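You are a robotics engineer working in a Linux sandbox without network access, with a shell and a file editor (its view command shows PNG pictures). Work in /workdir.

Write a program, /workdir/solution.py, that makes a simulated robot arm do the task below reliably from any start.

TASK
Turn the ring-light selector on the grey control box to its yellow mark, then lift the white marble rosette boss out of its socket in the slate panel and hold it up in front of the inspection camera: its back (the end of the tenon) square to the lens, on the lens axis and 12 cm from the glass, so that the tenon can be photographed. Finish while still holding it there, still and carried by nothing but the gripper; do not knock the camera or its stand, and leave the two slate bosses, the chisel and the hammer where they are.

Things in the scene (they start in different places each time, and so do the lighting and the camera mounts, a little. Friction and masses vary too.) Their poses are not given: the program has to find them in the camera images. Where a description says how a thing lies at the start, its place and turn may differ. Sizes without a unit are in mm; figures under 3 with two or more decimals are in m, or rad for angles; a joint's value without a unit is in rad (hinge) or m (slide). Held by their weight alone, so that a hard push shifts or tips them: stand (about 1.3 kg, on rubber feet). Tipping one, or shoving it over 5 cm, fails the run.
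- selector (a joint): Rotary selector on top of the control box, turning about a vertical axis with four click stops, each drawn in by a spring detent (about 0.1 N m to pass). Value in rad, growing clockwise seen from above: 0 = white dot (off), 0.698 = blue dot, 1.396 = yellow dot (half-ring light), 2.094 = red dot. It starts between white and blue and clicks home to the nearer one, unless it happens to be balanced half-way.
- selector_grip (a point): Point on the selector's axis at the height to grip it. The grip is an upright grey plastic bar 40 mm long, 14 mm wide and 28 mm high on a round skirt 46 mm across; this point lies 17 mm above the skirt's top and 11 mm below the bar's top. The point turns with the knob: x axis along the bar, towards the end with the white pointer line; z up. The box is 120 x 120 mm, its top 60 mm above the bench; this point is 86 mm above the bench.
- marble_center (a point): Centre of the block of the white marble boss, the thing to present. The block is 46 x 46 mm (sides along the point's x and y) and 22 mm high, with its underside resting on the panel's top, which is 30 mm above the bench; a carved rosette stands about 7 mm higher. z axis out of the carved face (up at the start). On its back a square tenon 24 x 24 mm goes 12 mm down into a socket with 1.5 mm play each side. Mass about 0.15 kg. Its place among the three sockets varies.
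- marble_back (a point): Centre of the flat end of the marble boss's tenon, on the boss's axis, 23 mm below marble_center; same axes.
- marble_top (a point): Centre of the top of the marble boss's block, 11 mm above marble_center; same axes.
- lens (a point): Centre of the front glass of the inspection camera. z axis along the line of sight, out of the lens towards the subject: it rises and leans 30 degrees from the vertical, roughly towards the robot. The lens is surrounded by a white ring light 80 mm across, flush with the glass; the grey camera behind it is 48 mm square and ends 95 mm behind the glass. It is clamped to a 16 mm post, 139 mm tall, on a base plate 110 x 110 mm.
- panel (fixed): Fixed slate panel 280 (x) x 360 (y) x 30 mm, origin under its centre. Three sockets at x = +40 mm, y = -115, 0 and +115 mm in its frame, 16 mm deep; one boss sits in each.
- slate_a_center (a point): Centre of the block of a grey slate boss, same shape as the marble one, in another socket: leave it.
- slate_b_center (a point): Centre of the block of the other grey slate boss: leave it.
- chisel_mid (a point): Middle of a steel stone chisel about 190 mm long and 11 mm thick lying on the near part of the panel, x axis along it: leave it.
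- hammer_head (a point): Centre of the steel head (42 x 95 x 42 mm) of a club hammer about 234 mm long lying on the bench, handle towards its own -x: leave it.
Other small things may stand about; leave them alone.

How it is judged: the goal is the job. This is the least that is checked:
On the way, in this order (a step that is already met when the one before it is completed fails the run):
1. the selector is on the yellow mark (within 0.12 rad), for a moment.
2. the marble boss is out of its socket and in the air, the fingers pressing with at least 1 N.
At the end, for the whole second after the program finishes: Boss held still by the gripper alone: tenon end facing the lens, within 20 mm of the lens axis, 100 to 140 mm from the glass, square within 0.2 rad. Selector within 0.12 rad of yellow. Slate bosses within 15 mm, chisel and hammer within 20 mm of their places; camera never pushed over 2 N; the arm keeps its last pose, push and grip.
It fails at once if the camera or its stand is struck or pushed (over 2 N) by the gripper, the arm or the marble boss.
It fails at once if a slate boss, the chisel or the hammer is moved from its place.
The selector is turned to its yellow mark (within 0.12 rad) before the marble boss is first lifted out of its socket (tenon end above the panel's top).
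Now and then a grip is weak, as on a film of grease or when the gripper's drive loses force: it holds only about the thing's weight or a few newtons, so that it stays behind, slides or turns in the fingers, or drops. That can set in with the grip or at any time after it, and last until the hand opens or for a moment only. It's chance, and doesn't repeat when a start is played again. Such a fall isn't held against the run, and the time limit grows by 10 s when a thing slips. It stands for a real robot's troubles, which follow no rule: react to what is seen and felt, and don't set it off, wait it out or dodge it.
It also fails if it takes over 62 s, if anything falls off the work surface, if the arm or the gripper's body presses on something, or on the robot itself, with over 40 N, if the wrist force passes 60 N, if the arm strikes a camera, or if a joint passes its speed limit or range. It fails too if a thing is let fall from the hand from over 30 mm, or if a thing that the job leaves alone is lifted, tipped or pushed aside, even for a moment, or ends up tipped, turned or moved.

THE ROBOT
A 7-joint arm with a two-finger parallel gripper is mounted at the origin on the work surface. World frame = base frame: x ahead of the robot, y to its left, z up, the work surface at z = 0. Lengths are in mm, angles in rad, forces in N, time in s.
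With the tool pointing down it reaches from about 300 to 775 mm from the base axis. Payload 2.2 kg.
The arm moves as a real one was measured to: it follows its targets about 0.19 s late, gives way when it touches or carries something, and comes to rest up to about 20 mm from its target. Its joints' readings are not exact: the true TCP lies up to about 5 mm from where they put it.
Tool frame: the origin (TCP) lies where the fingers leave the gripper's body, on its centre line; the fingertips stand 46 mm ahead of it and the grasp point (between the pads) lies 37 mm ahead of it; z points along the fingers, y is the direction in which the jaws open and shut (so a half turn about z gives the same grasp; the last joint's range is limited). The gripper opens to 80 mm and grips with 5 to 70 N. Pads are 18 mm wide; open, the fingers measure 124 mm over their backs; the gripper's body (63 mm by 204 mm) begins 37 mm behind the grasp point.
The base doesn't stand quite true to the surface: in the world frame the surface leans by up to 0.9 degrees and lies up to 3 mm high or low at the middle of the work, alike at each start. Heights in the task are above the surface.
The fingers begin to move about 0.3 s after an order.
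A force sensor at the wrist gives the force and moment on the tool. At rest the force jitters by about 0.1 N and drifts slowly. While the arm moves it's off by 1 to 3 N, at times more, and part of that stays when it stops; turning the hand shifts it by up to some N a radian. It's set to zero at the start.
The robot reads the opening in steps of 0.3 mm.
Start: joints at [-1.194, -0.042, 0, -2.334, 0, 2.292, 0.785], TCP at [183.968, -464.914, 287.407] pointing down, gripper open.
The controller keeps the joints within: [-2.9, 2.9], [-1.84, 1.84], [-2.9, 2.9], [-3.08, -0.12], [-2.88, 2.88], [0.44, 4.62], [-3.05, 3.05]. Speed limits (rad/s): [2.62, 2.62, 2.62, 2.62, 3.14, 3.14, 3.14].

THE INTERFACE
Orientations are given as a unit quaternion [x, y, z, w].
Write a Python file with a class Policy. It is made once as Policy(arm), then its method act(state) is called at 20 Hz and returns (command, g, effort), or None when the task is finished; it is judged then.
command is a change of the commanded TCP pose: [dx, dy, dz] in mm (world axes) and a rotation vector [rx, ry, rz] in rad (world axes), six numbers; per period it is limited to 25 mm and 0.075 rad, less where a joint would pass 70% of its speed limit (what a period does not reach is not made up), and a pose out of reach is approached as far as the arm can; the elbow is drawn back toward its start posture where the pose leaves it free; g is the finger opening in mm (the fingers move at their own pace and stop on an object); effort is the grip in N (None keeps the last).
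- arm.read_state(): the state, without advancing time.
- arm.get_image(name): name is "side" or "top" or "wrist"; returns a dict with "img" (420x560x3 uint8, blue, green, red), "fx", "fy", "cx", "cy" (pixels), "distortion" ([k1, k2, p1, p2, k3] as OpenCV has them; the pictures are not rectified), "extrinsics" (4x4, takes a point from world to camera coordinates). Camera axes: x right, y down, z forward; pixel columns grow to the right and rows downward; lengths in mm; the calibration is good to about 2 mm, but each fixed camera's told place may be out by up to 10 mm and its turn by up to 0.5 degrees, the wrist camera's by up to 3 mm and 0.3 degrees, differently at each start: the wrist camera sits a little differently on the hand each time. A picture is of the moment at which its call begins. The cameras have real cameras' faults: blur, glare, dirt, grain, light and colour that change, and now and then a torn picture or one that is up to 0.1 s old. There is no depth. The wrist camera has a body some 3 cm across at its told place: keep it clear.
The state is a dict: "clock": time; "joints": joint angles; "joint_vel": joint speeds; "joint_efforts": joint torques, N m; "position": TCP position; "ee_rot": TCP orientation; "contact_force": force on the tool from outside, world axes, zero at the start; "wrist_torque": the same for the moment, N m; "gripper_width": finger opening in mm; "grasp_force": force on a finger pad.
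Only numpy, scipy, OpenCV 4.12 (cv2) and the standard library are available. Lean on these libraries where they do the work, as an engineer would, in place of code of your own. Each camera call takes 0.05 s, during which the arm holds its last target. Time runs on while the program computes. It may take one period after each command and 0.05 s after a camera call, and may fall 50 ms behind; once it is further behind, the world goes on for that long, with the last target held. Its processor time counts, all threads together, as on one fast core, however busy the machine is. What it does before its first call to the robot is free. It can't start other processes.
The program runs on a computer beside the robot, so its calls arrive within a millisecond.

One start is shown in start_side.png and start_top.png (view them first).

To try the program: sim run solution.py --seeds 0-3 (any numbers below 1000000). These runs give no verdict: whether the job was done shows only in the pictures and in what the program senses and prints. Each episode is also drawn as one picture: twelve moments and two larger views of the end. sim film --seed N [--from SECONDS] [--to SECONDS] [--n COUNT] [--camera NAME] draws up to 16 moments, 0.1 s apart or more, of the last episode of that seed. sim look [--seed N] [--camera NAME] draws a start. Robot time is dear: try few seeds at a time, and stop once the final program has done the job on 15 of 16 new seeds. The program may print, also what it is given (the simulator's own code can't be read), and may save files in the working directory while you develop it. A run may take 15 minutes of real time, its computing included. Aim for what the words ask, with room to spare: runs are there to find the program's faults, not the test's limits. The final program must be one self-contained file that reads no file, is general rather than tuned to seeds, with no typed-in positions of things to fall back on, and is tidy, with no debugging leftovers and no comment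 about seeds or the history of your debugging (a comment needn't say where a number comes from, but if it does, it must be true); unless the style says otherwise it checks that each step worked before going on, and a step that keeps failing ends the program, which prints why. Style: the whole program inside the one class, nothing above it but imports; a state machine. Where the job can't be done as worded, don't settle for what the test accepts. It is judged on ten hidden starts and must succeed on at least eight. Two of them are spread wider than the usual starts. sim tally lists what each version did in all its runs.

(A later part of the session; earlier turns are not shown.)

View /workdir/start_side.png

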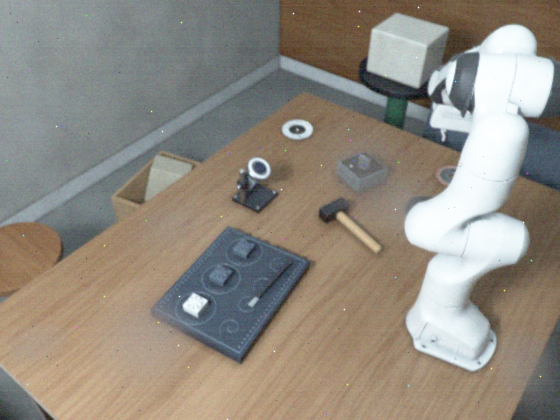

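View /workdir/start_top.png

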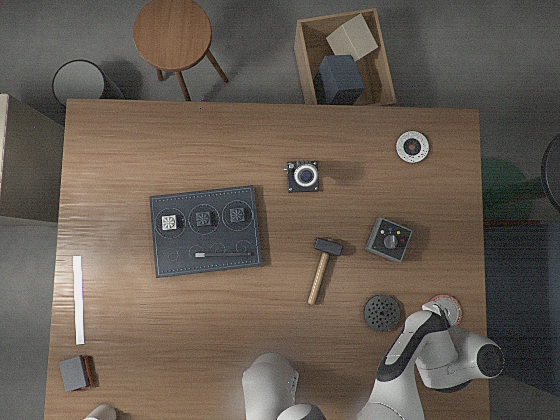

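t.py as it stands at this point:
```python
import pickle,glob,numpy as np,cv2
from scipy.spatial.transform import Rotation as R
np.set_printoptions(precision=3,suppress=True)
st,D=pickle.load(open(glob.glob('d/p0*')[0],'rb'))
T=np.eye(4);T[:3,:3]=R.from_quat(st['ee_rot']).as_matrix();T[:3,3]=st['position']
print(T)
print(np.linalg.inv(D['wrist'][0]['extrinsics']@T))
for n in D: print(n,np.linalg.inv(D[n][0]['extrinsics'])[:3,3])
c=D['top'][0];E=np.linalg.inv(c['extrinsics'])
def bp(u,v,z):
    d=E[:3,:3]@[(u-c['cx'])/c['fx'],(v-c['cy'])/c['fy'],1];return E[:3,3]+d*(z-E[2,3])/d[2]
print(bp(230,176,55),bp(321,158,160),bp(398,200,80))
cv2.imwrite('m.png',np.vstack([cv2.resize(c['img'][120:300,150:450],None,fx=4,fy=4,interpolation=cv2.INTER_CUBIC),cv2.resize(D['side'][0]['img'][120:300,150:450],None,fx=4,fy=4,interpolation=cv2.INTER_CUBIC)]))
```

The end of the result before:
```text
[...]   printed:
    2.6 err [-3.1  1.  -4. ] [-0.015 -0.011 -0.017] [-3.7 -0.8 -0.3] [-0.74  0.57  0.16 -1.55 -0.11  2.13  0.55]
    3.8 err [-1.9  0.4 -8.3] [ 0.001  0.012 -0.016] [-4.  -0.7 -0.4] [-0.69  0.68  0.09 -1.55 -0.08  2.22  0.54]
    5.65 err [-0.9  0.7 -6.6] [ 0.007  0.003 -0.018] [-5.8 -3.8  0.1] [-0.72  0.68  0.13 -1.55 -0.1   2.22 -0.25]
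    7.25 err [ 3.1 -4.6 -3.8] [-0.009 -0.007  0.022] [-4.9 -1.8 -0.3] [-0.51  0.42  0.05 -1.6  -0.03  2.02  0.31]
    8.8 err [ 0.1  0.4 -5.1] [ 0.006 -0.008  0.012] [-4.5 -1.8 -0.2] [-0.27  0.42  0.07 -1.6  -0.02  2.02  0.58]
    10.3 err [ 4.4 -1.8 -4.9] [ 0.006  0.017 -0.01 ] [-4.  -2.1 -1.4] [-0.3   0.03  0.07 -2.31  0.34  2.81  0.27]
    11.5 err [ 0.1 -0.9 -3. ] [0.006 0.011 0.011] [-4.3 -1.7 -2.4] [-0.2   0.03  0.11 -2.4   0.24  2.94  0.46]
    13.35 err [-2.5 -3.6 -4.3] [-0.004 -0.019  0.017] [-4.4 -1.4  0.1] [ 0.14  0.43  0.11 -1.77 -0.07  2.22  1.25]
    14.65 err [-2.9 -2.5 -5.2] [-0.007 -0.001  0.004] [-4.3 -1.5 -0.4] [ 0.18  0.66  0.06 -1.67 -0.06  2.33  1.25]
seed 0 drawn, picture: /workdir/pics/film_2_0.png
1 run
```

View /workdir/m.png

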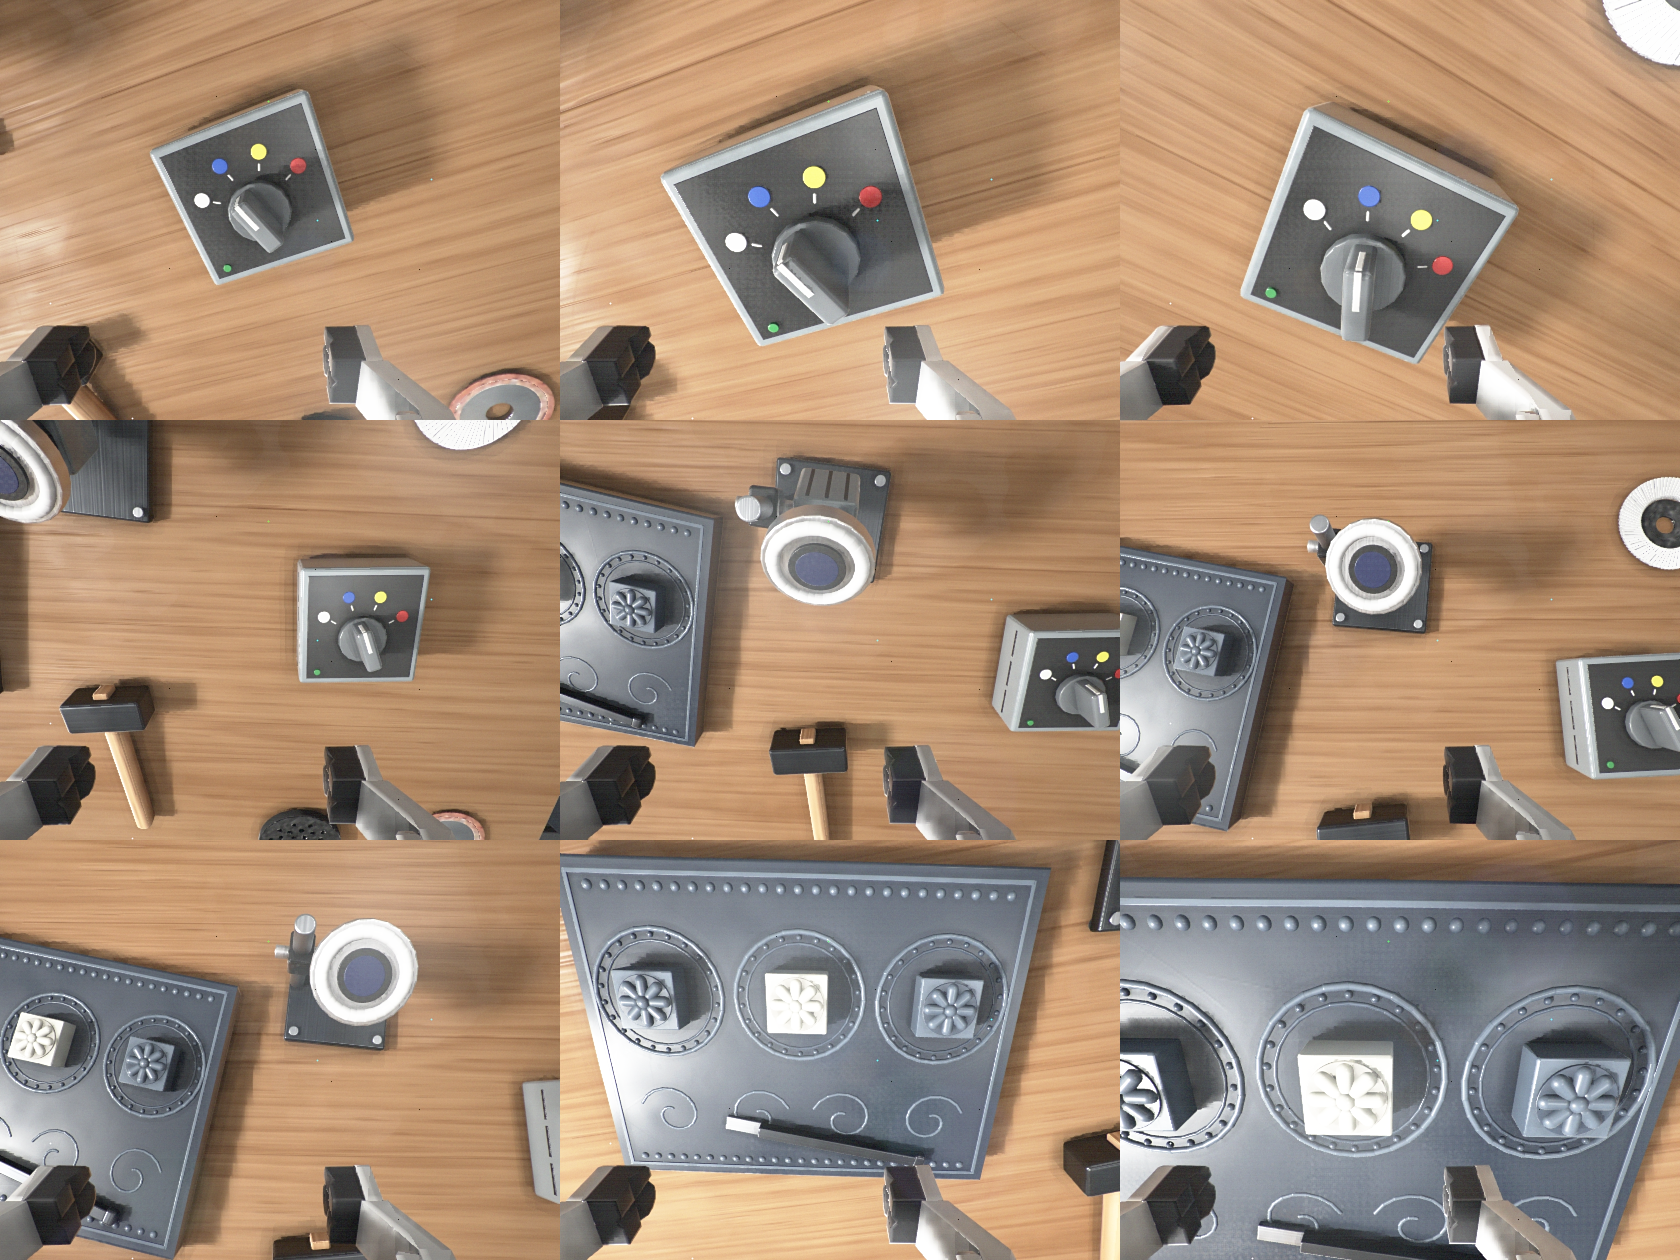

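```bash
cd /workdir; cat > t.py <<'E'
import pickle,cv2,numpy as np
L,P=pickle.load(open('d/p1.pkl','rb'));I=[p[1]['img'] for p in P[2:]]
def crop(i,u,v,h=90): return cv2.resize(cv2.getRectSubPix(I[i],(2*h,2*h),(u,v)),(540,540),interpolation=cv2.INTER_CUBIC)
cv2.imwrite('m.png',np.vstack([np.hstack([crop(1,245,245),crop(2,250,260),crop(8,225,250)]),np.hstack([crop(4,250,130),crop(5,250,140),crop(6,240,140)])]))
E
python3 t.py
```

View /workdir/m.png

View /workdir/pics/film_2_0.png

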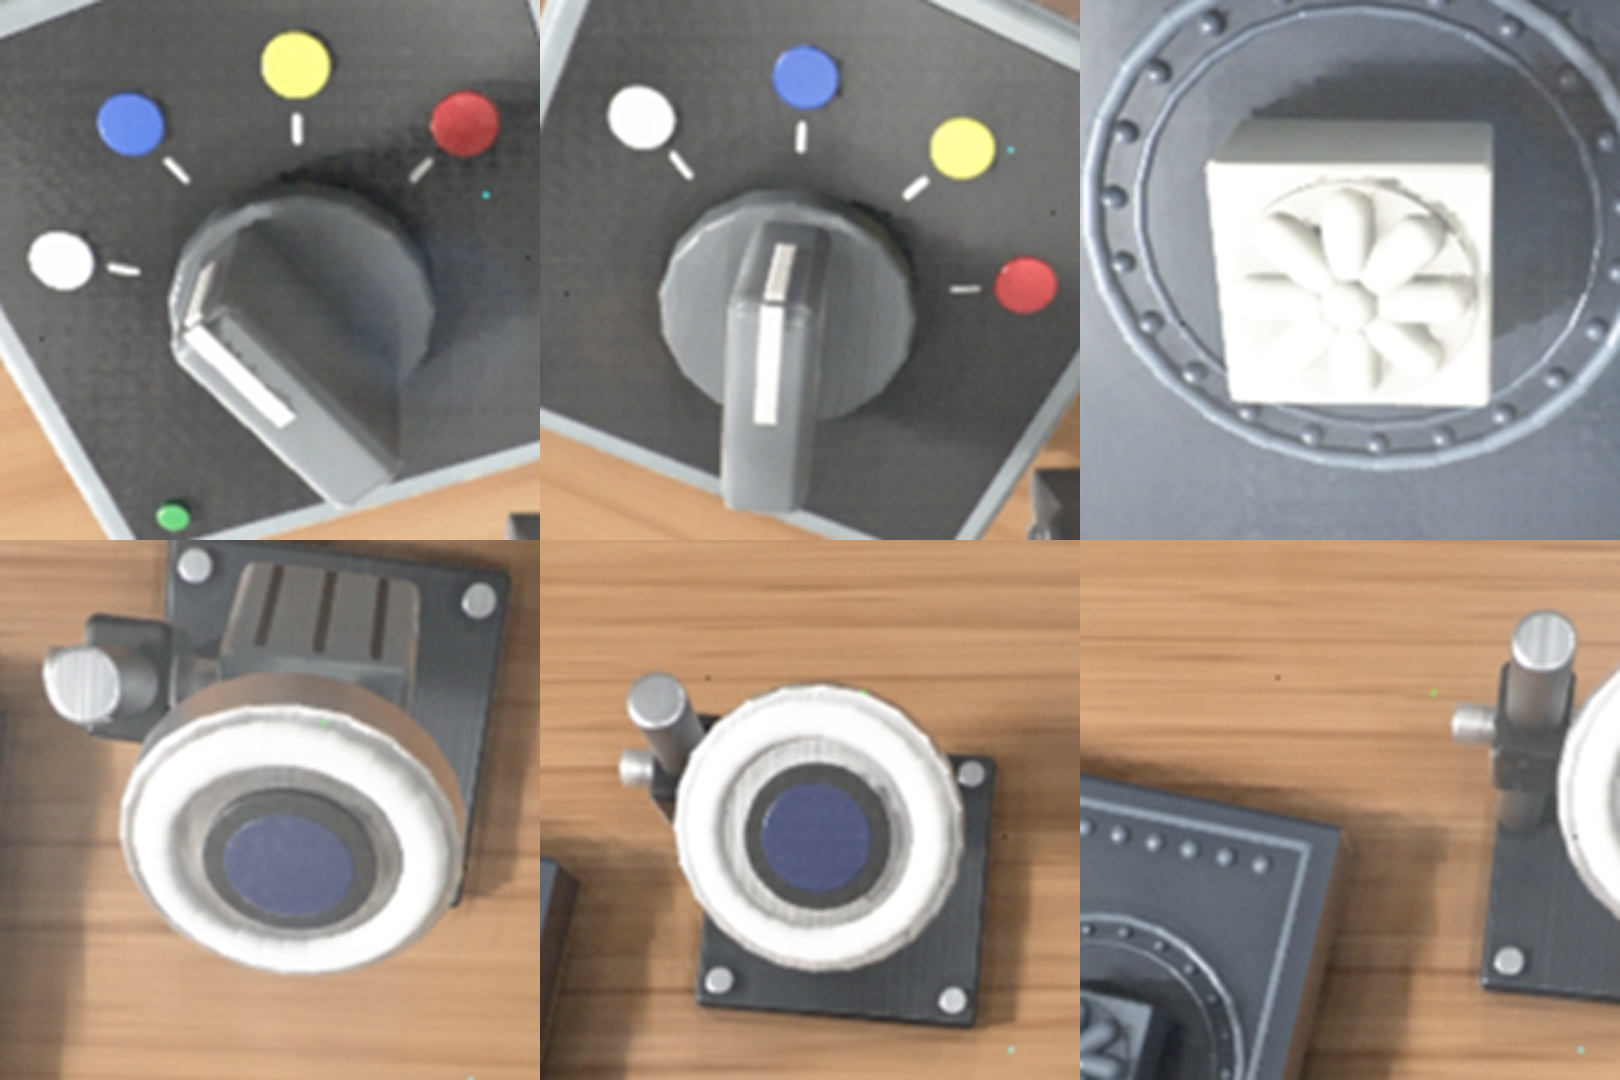

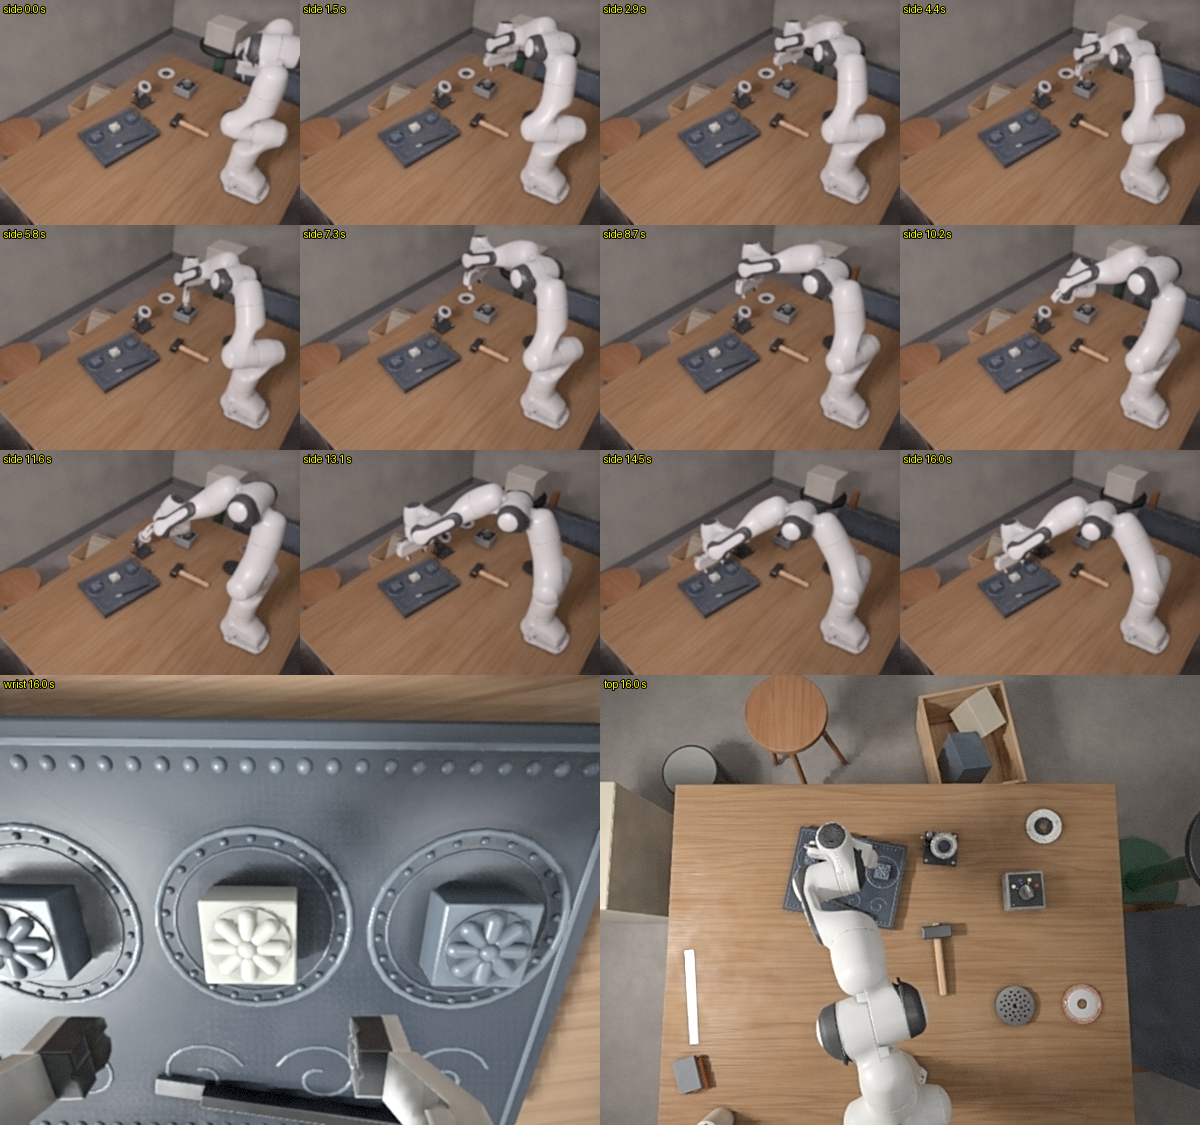

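```bash
cd /workdir; cat > t.py <<'E'
import pickle,cv2,numpy as np
from scipy.optimize import least_squares
np.set_printoptions(precision=2,suppress=True)
L,P=pickle.load(open('d/p1.pkl','rb'));C=[p[1] for p in P[2:]]
def K(c): return np.array([[c['fx'],0,c['cx']],[0,c['fy'],c['cy']],[0,0,1]])
def proj(c,X):
    E=c['extrinsics'];return cv2.projectPoints(np.reshape(X,(-1,3)).astype(float),cv2.Rodrigues(E[:3,:3])[0],E[:3,3],K(c),c['distortion'])[0][:,0]
def tri(obs):
    r=least_squares(lambda X:np.concatenate([proj(C[i],X)[0]-u for i,u in obs]),[600,-200,80]);return r.x,np.abs(r.fun).max()
def blob(i,u,v,tol=22):
    im=cv2.cvtColor(cv2.GaussianBlur(C[i]['img'],(3,3),0),cv2.COLOR_BGR2Lab).astype(float);d=np.linalg.norm((im-im[v,u])*[.4,1,1],axis=2)<tol
    n,l,s,c=cv2.connectedComponentsWithStats(d.astype('u1'));return c[l[v,u]],s[l[v,u],4]
pts={'w':[(0,202,201),(1,176,242),(2,194,209),(3,324,197),(4,486,254),(5,487,283)],'b':[(0,219,166),(1,199,197),(2,248,196),(3,348,177),(4,513,237),(5,507,263)],
'y':[(0,258,152),(1,254,177),(2,301,220),(3,380,177),(4,543,237),(5,537,261)],'r':[(0,298,166),(1,310,196),(2,322,266),(3,402,196)],'g':[(0,227,268),(1,213,328),(2,151,293),(3,317,252)]}
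X={}
for k,o in pts.items():
    X[k],e=tri([(i,blob(i,u,v)[0]) for i,u,v in o]);print(k,X[k],e,blob(*o[1])[1])
A=np.array([X[k][:2] for k in 'wbyr']);r=least_squares(lambda q:(q[:2]+q[2]*np.c_[np.cos(q[3]-.698*np.arange(4)),np.sin(q[3]-.698*np.arange(4))]-A).ravel(),[570,-400,40,1]);print(r.x,r.fun)
def z(i,cu,cv,x,y): return (i,np.array([cu+(x%540+.5)/3-90,cv+(y%540+.5)/3-90]))
print('ptr in',tri([z(1,245,245,288,419),z(2,250,260,765,423)]),'out',tri([z(1,245,245,192,330),z(2,250,260,773,307)]))
print('lens',tri([(i,blob(i,u,v,10)[0]) for i,u,v in [(4,256,148),(5,252,148),(6,244,135)]]),[blob(i,u,v,10) for i,u,v in [(4,256,148),(5,252,148),(6,244,135)]])
print('post',tri([z(4,250,130,82,685),z(5,250,140,657,700),(6,np.array([185,84.]))]))
print('bolt',tri([(5,np.array([220,198.])),(6,np.array([173,190.5]))]),tri([(5,np.array([298,204.])),(6,np.array([257,200.]))]),tri([z(4,250,130,478,601),z(5,250,140,972,772)]))
for i in (4,5,6): print(np.linalg.inv(C[i]['extrinsics'])[:3,3])
t=np.array([l[0]['clock'] for l in L]);p=np.array([l[0]['position'] for l in L]);pc=np.array([l[1] for l in L])
for i in range(45,80): print(t[i].round(2),pc[i],p[i]-pc[i],L[i][0]['contact_force'])
for i,u,v in[(8,225,215),(8,225,205),(8,60,290),(8,20,270),(8,130,270),(8,470,230),(7,237,140),(7,40,260),(5,252,148),(5,270,148)]: print(C[i]['img'][v,u])
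E
python3 t.py
```

```text
w [ 583.18 -376.66   66.49] 2.635501527779354 311
b [ 603.05 -398.65   66.51] 3.101678299497337 342
y [ 604.26 -428.32   67.02] 3.369750974874705 366
r [ 587.49 -451.53   70.59] 1.412118632444617 366
g [ 525.58 -374.82   69.48] 1.2854594873874419 54
[ 563.47 -415.44   43.15    1.1 ] [-0.14 -0.32  0.13  0.1   0.49  0.29 -0.48 -0.08]
ptr in (array([ 565.45, -415.2 ,  106.28]), np.float64(0.24119109354069224)) out (array([ 583.85, -407.68,  106.21]), np.float64(1.0229553489758132))
lens (array([ 692.8 , -142.36,   88.95]), np.float64(21.649378954177052)) [(array([256.4 , 148.76]), np.int32(1152)), (array([252.3, 149.4]), np.int32(1014)), (array([337.4 , 175.55]), np.int32(117402))]
post (array([757.46, -54.32,  51.53]), np.float64(63.86719123313324))
bolt (array([  1806840.23,   2427217.53, -10000546.46]), np.float64(24.13421626260697)) (array([ 10538723.66,     -6834.12, -67069448.67]), np.float64(21.02386422752943)) (array([ 760.41, -201.2 ,   24.45]), np.float64(1.236398569973403))
[ 742.32 -163.14  372.3 ]
[ 613.65 -167.05  405.74]
[609.45 -84.79 377.96]
2.35 [ 577. -404.  260.] [-3.28  1.21 -3.74] [-3.81 -0.95 -0.3 ]
2.4 [ 577. -404.  260.] [-3.23  1.1  -3.72] [-3.92 -0.57 -0.6 ]
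2.45 [ 577. -404.  260.] [-3.16  1.06 -3.75] [-3.96 -0.44 -0.55]
2.5 [ 577. -404.  260.] [-3.12  1.04 -3.83] [-3.95 -0.81 -0.44]
2.55 [ 577. -404.  260.] [-3.08  1.04 -3.91] [-3.8  -0.84 -0.58]
2.6 [ 577. -404.  260.] [-3.07  1.02 -4.  ] [-3.7  -0.79 -0.32]
2.7 [ 577.   -404.    256.53] [-3.01  0.98 -0.67] [-3.59 -0.55 -0.58]
2.75 [ 577.   -404.    246.82] [-3.01  0.98  8.95] [-3.91 -0.65 -0.42]
2.8 [ 577.   -404.    232.79] [-3.06  0.97 22.65] [-3.29 -0.85 -0.01]
2.85 [ 577.   -404.    217.21] [-3.24  1.03 36.78] [-3.74 -1.44  1.4 ]
2.9 [ 577.   -404.    203.18] [-3.6   1.2  47.13] [-3.49 -1.15  1.94]
2.95 [ 577.   -404.    193.47] [-3.67  1.22 50.24] [-3.47 -0.67  2.65]
3.0 [ 577. -404.  190.] [-3.38  1.05 43.97] [-4.37 -2.73  2.17]
3.05 [ 577. -404.  190.] [-3.08  0.95 31.91] [-3.66 -2.12  1.38]
3.1 [ 577. -404.  190.] [-2.94  0.89 19.31] [-2.81  0.38 -0.25]
3.15 [ 577. -404.  190.] [-2.88  0.83  8.06] [-3.25 -0.61 -2.15]
3.2 [ 577. -404.  190.] [-2.97  0.81 -0.65] [-4.23 -1.35 -1.99]
3.25 [ 577. -404.  190.] [-3.11  0.82 -6.35] [-3.64 -1.11 -1.34]
3.3 [ 577. -404.  190.] [-3.22  0.76 -9.18] [-3.88 -0.92 -1.8 ]
3.35 [ 577. -404.  190.] [-3.25  0.69 -9.75] [-4.25 -0.98 -0.46]
3.4 [ 577. -404.  190.] [-2.95  0.57 -9.3 ] [-4.19 -0.96  0.14]
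3.45 [ 577. -404.  190.] [-2.57  0.49 -8.83] [-4.16 -0.77  0.17]
3.5 [ 577. -404.  190.] [-2.28  0.4  -8.48] [-3.9  -0.36 -0.06]
3.55 [ 577. -404.  190.] [-2.07  0.39 -8.29] [-3.95 -0.71 -0.09]
3.6 [ 577. -404.  190.] [-1.95  0.36 -8.18] [-4.28 -0.53 -0.32]
3.65 [ 577. -404.  190.] [-1.9   0.37 -8.19] [-4.13 -0.57 -0.19]
3.7 [ 577. -404.  190.] [-1.88  0.37 -8.22] [-4.18 -0.55 -0.24]
3.75 [ 577. -404.  190.] [-1.87  0.39 -8.28] [-3.97 -0.58 -0.6 ]
3.8 [ 577. -404.  190.] [-1.88  0.37 -8.34] [-4.03 -0.7  -0.36]
3.9 [ 577. -404.  190.] [-1.89  0.36 -8.43] [-3.98 -1.03 -0.48]
3.95 [ 577. -404.  190.] [-1.87  0.35 -8.44] [-4.04 -0.67 -0.34]
4.0 [ 577. -404.  190.] [-1.87  0.34 -8.46] [-4.49 -0.42 -0.29]
4.05 [ 577. -404.  190.] [-1.83  0.38 -8.45] [-3.99 -0.67 -0.3 ]
4.1 [ 577. -404.  190.] [-1.79  0.43 -8.44] [-3.83 -1.08 -0.16]
4.15 [ 577. -404.  190.] [-1.78  0.43 -8.44] [-4.07 -0.91 -0.15]
[223 230 230]
[130 134 129]
[227 225 224]
[107 102  97]
[198 190 187]
[116 110 100]
[202 217 220]
[139 184 228]
[127  93  89]
[110  82  79]
```

```bash
cd /workdir; sed -i '/^print(.lens/,$d' t.py; cp t.py tlib.py; cat >> t.py <<'E'
ob=[(i,blob(i,u,v,10)[0]) for i,u,v in [(4,256,148),(5,252,148),(6,364,135)]]
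print('lens',tri(ob),[blob(i,u,v,10) for i,u,v in [(4,256,148),(5,252,148),(6,364,135)]])
print('post',tri([z(4,250,130,82,685),z(5,250,140,657,700),(6,np.array([305,84.]))]))
print('bolt',tri([z(5,250,140,719,980),z(6,360,140,1509,961)]),tri([z(5,250,140,952,1000),(6,np.array([377,200.]))]),tri([z(4,250,130,478,601),z(5,250,140,972,772)]))
for k,o in pts.items(): print(k,tri([(i,blob(i,u,v)[0]) for i,u,v in o[:2]]))
print('corners',[tri([(0,np.array(a)),(1,np.array(b))]) for a,b in [((151,154),(101,179)),((352,239),(383,294)),((218,284),(201,345))]])
# ortho views
def ortho(c,ctr,zz,h=80,s=.25):
    g=np.arange(-h,h,s);x,y=np.meshgrid(-g,-g,indexing='ij');u=proj(c,np.c_[ctr[0]+x.ravel(),ctr[1]+y.ravel(),np.full(x.size,zz)]).reshape(len(g),len(g),2).astype('f4')
    return cv2.remap(c['img'],u,None,cv2.INTER_CUBIC)
cv2.imwrite('m.png',np.vstack([np.hstack([ortho(C[i],(563.5,-415.4),66.5) for i in(0,1,2)]),np.hstack([ortho(C[i],(563.5,-415.4),103.5) for i in(0,1,2)])]))
E
python3 t.py
```

View /workdir/m.png

```text
w [ 583.18 -376.66   66.49] 2.635501527779354 311
b [ 603.05 -398.65   66.51] 3.101678299497337 342
y [ 604.26 -428.32   67.02] 3.369750974874705 366
r [ 587.49 -451.53   70.59] 1.412118632444617 366
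g [ 525.58 -374.82   69.48] 1.2854594873874419 54
[ 563.47 -415.44   43.15    1.1 ] [-0.14 -0.32  0.13  0.1   0.49  0.29 -0.48 -0.08]
ptr in (array([ 565.45, -415.2 ,  106.28]), np.float64(0.24119109354069224)) out (array([ 583.85, -407.68,  106.21]), np.float64(1.0229553489758132))
lens (array([ 698.19, -148.12,  138.14]), np.float64(1.4631608420946236)) [(array([256.4 , 148.76]), np.int32(1152)), (array([252.3, 149.4]), np.int32(1014)), (array([364.06, 135.39]), np.int32(1341))]
post (array([ 737.01, -104.33,  140.39]), np.float64(0.9592186547230881))
bolt (array([ 638.73, -139.6 ,  242.5 ]), np.float64(6.13340388357409)) (array([ 670.86, -190.64,   19.76]), np.float64(0.41741760863402533)) (array([ 760.41, -201.2 ,   24.45]), np.float64(1.236398569973403))
w (array([ 583.83, -376.54,   67.75]), np.float64(0.1664089207520476))
b (array([ 603.49, -398.41,   67.51]), np.float64(0.17445211387041581))
y (array([ 604.7 , -428.03,   68.11]), np.float64(0.18305646678379617))
r (array([ 586.4 , -451.39,   67.54]), np.float64(0.03844277503628746))
g (array([ 524.85, -374.05,   68.5 ]), np.float64(0.1124112201405012))
corners [(array([ 627.04, -356.29,   68.31]), np.float64(0.6085715453722003)), (array([ 520.16, -474.17,   72.23]), np.float64(0.09647450044860761)), (array([ 511.73, -360.25,   65.19]), np.float64(0.5376291437792702))]
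```

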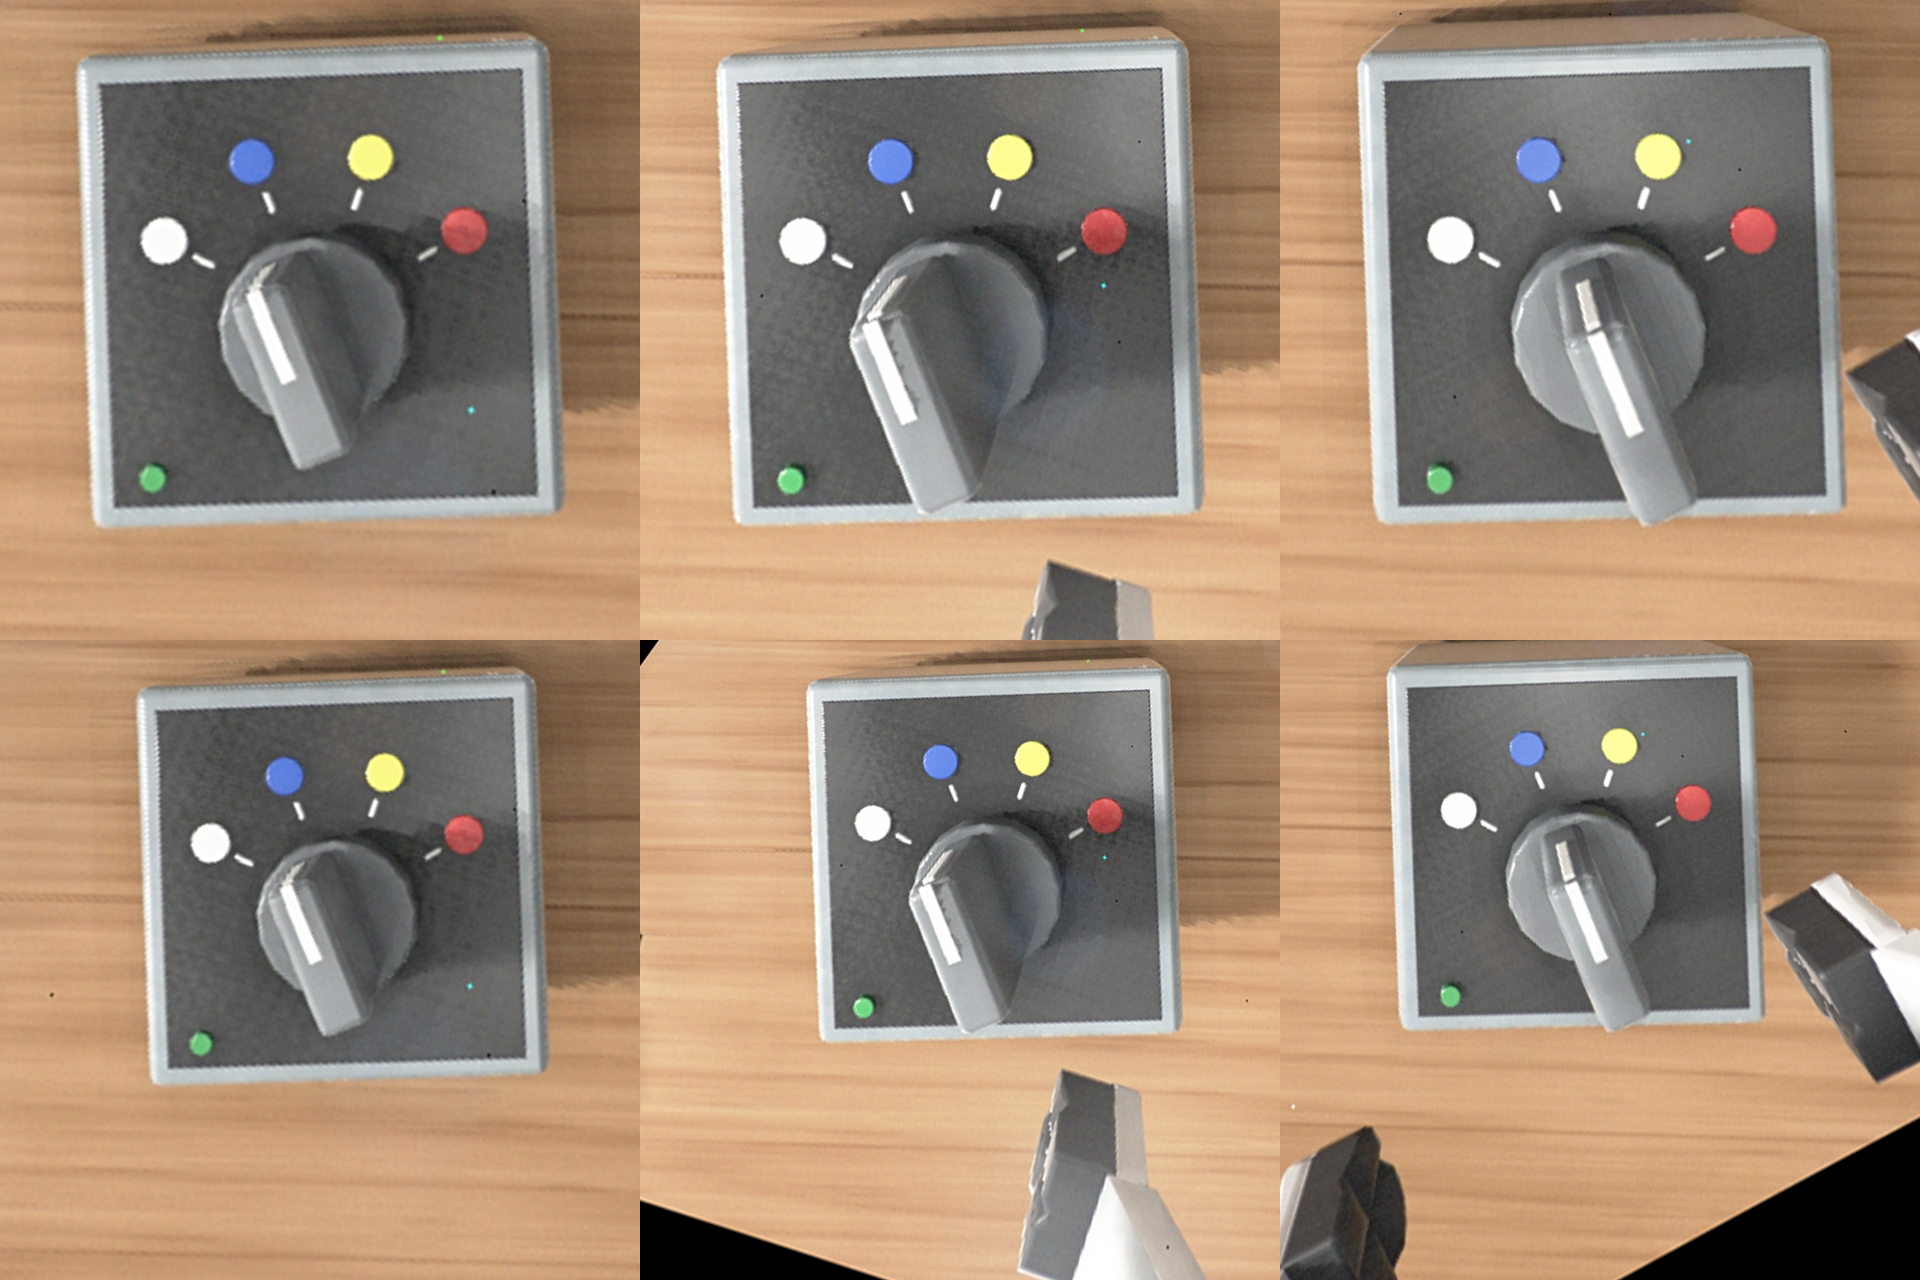

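```bash
cd /workdir; mkdir -p looks; for s in $(seq 0 39); do f=$(sim look --seed $s --camera top | awk '{print $2}'); mv $f looks/top_$s.png; done
cat > vis.py <<'E'
import cv2
import numpy as np
from scipy.ndimage import map_coordinates
from scipy.optimize import least_squares
from scipy.spatial.transform import Rotation as R
class V:
    DOT_ORBIT, DOT_RADIUS, DOT_Z, STOP = 43.5, 5.6, 61.0, 0.698
    LENS_Z=137.; LEAN=np.radians(30)
    @staticmethod
    def develop(shot):
        k = np.array([[shot["fx"], 0, shot["cx"]], [0, shot["fy"], shot["cy"]], [0, 0, 1]])
        img = cv2.undistort(cv2.medianBlur(shot["img"], 3), k, np.asarray(shot["distortion"]))
        ext = np.asarray(shot["extrinsics"])
        return {"lab": cv2.cvtColor(img.astype(np.float32) / 255, cv2.COLOR_BGR2Lab),
                "P": k @ ext[:3], "eye": np.linalg.inv(ext)[:3, 3]}
    @staticmethod
    def plan(view, low, high, z, step):
        to_world = np.array([[step, 0, low[0]], [0, step, low[1]], [0, 0, z], [0, 0, 1]])
        size = tuple(int(n) for n in (np.array(high) - low) / step)
        return cv2.warpPerspective(view["lab"], view["P"] @ to_world, size,
                                   flags=cv2.INTER_LINEAR | cv2.WARP_INVERSE_MAP, borderMode=cv2.BORDER_REPLICATE)
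    @staticmethod
    def blur(img,s): return cv2.GaussianBlur(img,(0,0),s)
    @staticmethod
    def at(img, radius, angle):
        shift = np.float32([[1, 0, radius * np.cos(angle)], [0, 1, radius * np.sin(angle)]])
        return cv2.warpAffine(img, shift, img.shape[1::-1], flags=cv2.INTER_LINEAR | cv2.WARP_INVERSE_MAP, borderMode=cv2.BORDER_REPLICATE)
    def dial_map(self, lab, step):
        spot = self.blur(lab, 2.5 / step) - self.blur(lab, 9 / step)
        dots = [spot[..., 0], -spot[..., 2], spot[..., 2], spot[..., 1]]
        dots = [np.sqrt(np.clip(d,0,None)) for d in dots]
        turns = np.arange(54) * self.STOP / 6
        scores = np.array([np.prod([self.at(d, self.DOT_ORBIT / step, t - k * self.STOP) for k, d in enumerate(dots)], axis=0) for t in turns])
        return np.sqrt(scores.max(0)), turns[scores.argmax(0)]
    def ring_map(self, lab, step):
        light = self.blur(lab[..., 0], 2.5 / step)
        turns = np.arange(12) * np.pi / 6
        ring = np.array([np.max([self.at(light, r / step, t) for r in (27,31,35)],0) for t in turns])
        outside = np.array([self.at(light, 47 / step, t) for t in turns])
        core = self.blur(lab, 7 / step)
        return np.minimum(np.sort(ring,0)[1] - core[..., 0], np.median(ring - outside, 0)) - .5*core[..., 2], None
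    def marble_map(self, lab, step):
        core = self.blur(lab, 9 / step)
        soft = self.blur(lab, 4 / step)
        tone = soft[...,0]+np.abs(soft[...,2]+5)
        around = np.sort([self.at(tone, 48 / step, t) for t in np.arange(12) * np.pi / 6],0)[-2]
        return core[...,0]-around, None
E
cat > t.py <<'E'
from vis import *
import pickle,glob,time
st,D=pickle.load(open(glob.glob('d/p0*')[0],'rb'));v=V();out=[]
for s in range(40):
    c=dict(D['top'][0]);c['img']=cv2.imread(f'looks/top_{s}.png');w=v.develop(c);line=f'{s:2d}';t=time.time();im=c['img'].copy();Ps=[]
    for f,z in((v.dial_map,61),(v.ring_map,137),(v.marble_map,52)):
        low=np.array([200,-650]);m,a=f(v.plan(w,low,(900,650),z,3),3)
        _,b,_,l=cv2.minMaxLoc(m);p=low+3*np.array(l);m2=m.copy();cv2.circle(m2,l,20,-99,-1);_,b2,_,l2=cv2.minMaxLoc(m2)
        line+=f' | {p} {b:.1f} {b2:.1f}'+(f' a={a[l[1],l[0]]:.2f}' if a is not None else '');u=w['P']@np.r_[p,z,1];cv2.circle(im,tuple((u[:2]/u[2]).astype(int)),3,(0,0,255),-1);Ps.append(p)
    print(line,'%.2f'%(time.time()-t),int(np.linalg.norm(Ps[0]-Ps[1])),int(np.linalg.norm(Ps[2]-Ps[1])));out.append(im[110:310,130:470])
cv2.imwrite('m.png',np.vstack([np.hstack(out[i:i+5]) for i in range(0,40,5)]))
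E
python3 t.py
```

View /workdir/m.png

```text
 0 | [ 569 -410] 20.9 5.4 a=1.05 | [ 707 -146] 56.3 7.2 | [671 166] 32.4 12.9 0.14 297 314
 1 | [ 488 -287] 21.7 6.9 a=1.16 | [ 686 -230] 36.4 11.4 | [554  25] 40.0 12.9 0.13 206 287
 2 | [ 536 -401] 18.8 5.5 a=1.51 | [ 677 -221] 49.9 11.2 | [635 193] 35.9 10.1 0.12 228 416
 3 | [ 536 -353] 21.0 5.0 a=1.28 | [ 674 -248] 54.5 8.4 | [596 211] 43.9 13.0 0.12 173 465
 4 | [ 467 -296] 19.4 4.0 a=1.16 | [ 683 -239] 48.0 5.1 | [560  13] 39.6 8.3 0.14 223 280
 5 | [ 404 -461] 21.9 5.1 a=1.16 | [662 -89] 53.8 9.4 | [494 286] 32.8 14.4 0.14 452 410
 6 | [ 563 -320] 20.7 5.6 a=1.16 | [ 713 -194] 52.3 11.9 | [644 163] 44.4 14.7 0.14 195 363
 7 | [ 395 -404] 21.0 5.3 a=0.47 | [728 -59] 57.3 7.1 | [464 286] 42.3 14.4 0.15 479 434
 8 | [ 494 -434] 15.9 5.1 a=0.93 | [659 -98] 49.6 7.1 | [611 346] 34.9 6.3 0.14 374 446
 9 | [ 413 -446] 22.6 7.4 a=1.05 | [ 680 -110] 52.9 12.8 | [479  13] 36.5 12.6 0.14 429 235
10 | [ 437 -440] 20.7 5.4 a=0.81 | [ 719 -125] 57.4 9.7 | [650 283] 39.8 11.3 0.13 422 413
11 | [ 542 -380] 15.5 5.1 a=1.40 | [701 -92] 41.8 6.6 | [686 181] 13.5 8.2 0.14 328 273
12 | [ 368 -242] 21.6 5.5 a=1.16 | [740 -89] 54.3 11.1 | [452 157] 44.6 16.1 0.13 402 378
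13 | [ 569 -389] 17.8 5.8 a=0.81 | [719 -38] 45.8 9.5 | [677 151] 31.0 16.5 0.14 381 193
14 | [ 569 -395] 22.8 4.8 a=1.16 | [716 -92] 49.0 8.5 | [686 253] 28.5 17.3 0.14 336 346
15 | [ 461 -251] 21.1 5.0 a=1.16 | [ 689 -272] 49.5 5.6 | [545 199] 42.4 7.2 0.14 228 492
16 | [ 548 -401] 22.0 6.1 a=1.40 | [ 686 -239] 55.3 10.8 | [638 100] 39.9 10.0 0.15 212 342
17 | [ 500 -383] 20.7 4.7 a=0.58 | [ 635 -221] 58.2 8.3 | [617 274] 41.6 9.4 0.15 210 495
18 | [ 437 -479] 22.5 6.2 a=0.35 | [ 611 -245] 54.8 10.8 | [530 358] 35.5 19.6 0.14 291 608
19 | [ 536 -308] 17.9 4.0 a=1.28 | [716 -47] 48.6 4.0 | [569 112] 34.6 16.5 0.15 317 216
20 | [ 542 -422] 21.1 5.5 a=1.16 | [ 734 -194] 48.0 10.2 | [611 157] 37.8 13.2 0.15 298 371
21 | [ 362 -308] 17.8 5.1 a=0.93 | [662 -83] 54.8 6.6 | [656 256] 38.5 6.6 0.14 375 339
22 | [ 608 -284] 22.4 5.6 a=1.28 | [ 689 -122] 55.6 10.8 | [557 208] 41.5 10.8 0.15 181 355
23 | [ 596 -290] 21.3 4.4 a=1.40 | [ 662 -113] 49.7 11.2 | [656 310] 38.3 13.6 0.15 188 423
24 | [ 473 -428] 17.2 5.1 a=1.16 | [ 674 -224] 46.9 5.3 | [458 151] 34.4 10.0 0.14 286 432
25 | [ 437 -362] 17.6 5.2 a=0.70 | [725 -47] 48.9 6.3 | [446 265] 35.8 9.9 0.15 426 418
26 | [ 491 -287] 19.4 5.0 a=0.70 | [ 644 -281] 51.2 9.7 | [620 280] 31.8 13.6 0.14 153 561
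27 | [ 425 -311] 20.8 6.3 a=1.51 | [ 659 -305] 54.9 9.9 | [491  79] 42.1 12.3 0.14 234 419
28 | [ 509 -236] 16.5 3.9 a=1.16 | [ 692 -236] 41.7 4.6 | [596 247] 29.3 9.4 0.15 183 492
29 | [ 488 -392] 20.0 4.8 a=0.58 | [ 665 -236] 51.2 4.2 | [611 220] 33.5 4.6 0.15 235 459
30 | [ 572 -353] 22.9 5.0 a=1.28 | [ 689 -191] 48.0 8.1 | [659  25] 39.7 13.4 0.13 199 218
31 | [ 479 -302] 22.5 6.0 a=1.05 | [ 650 -197] 51.9 11.9 | [620 229] 38.9 5.9 0.15 200 427
32 | [ 431 -461] 13.6 3.6 a=0.81 | [ 659 -101] 39.3 5.8 | [503 289] 27.3 5.8 0.15 426 420
33 | [ 584 -440] 18.5 4.8 a=1.16 | [ 683 -281] 48.0 5.9 | [644 319] 31.4 11.4 0.14 187 601
34 | [ 407 -377] 18.7 4.8 a=0.81 | [ 695 -182] 55.0 3.7 | [533 328] 36.1 3.8 0.13 347 535
35 | [ 500 -368] 23.3 4.7 a=1.51 | [ 611 -200] 54.3 9.8 | [566   4] 39.8 11.0 0.13 201 208
36 | [ 416 -398] 19.7 5.2 a=0.35 | [ 638 -197] 53.3 9.2 | [539 292] 38.9 10.0 0.12 299 498
37 | [ 437 -332] 23.1 5.4 a=0.81 | [ 662 -257] 54.6 9.1 | [572  91] 40.4 8.4 0.15 237 359
38 | [ 455 -335] 19.3 4.6 a=0.58 | [ 719 -167] 49.2 9.8 | [605 184] 41.1 10.7 0.13 312 369
39 | [ 524 -326] 20.7 5.8 a=0.58 | [ 650 -200] 37.3 9.6 | [623 157] 24.3 13.1 0.12 178 358
```

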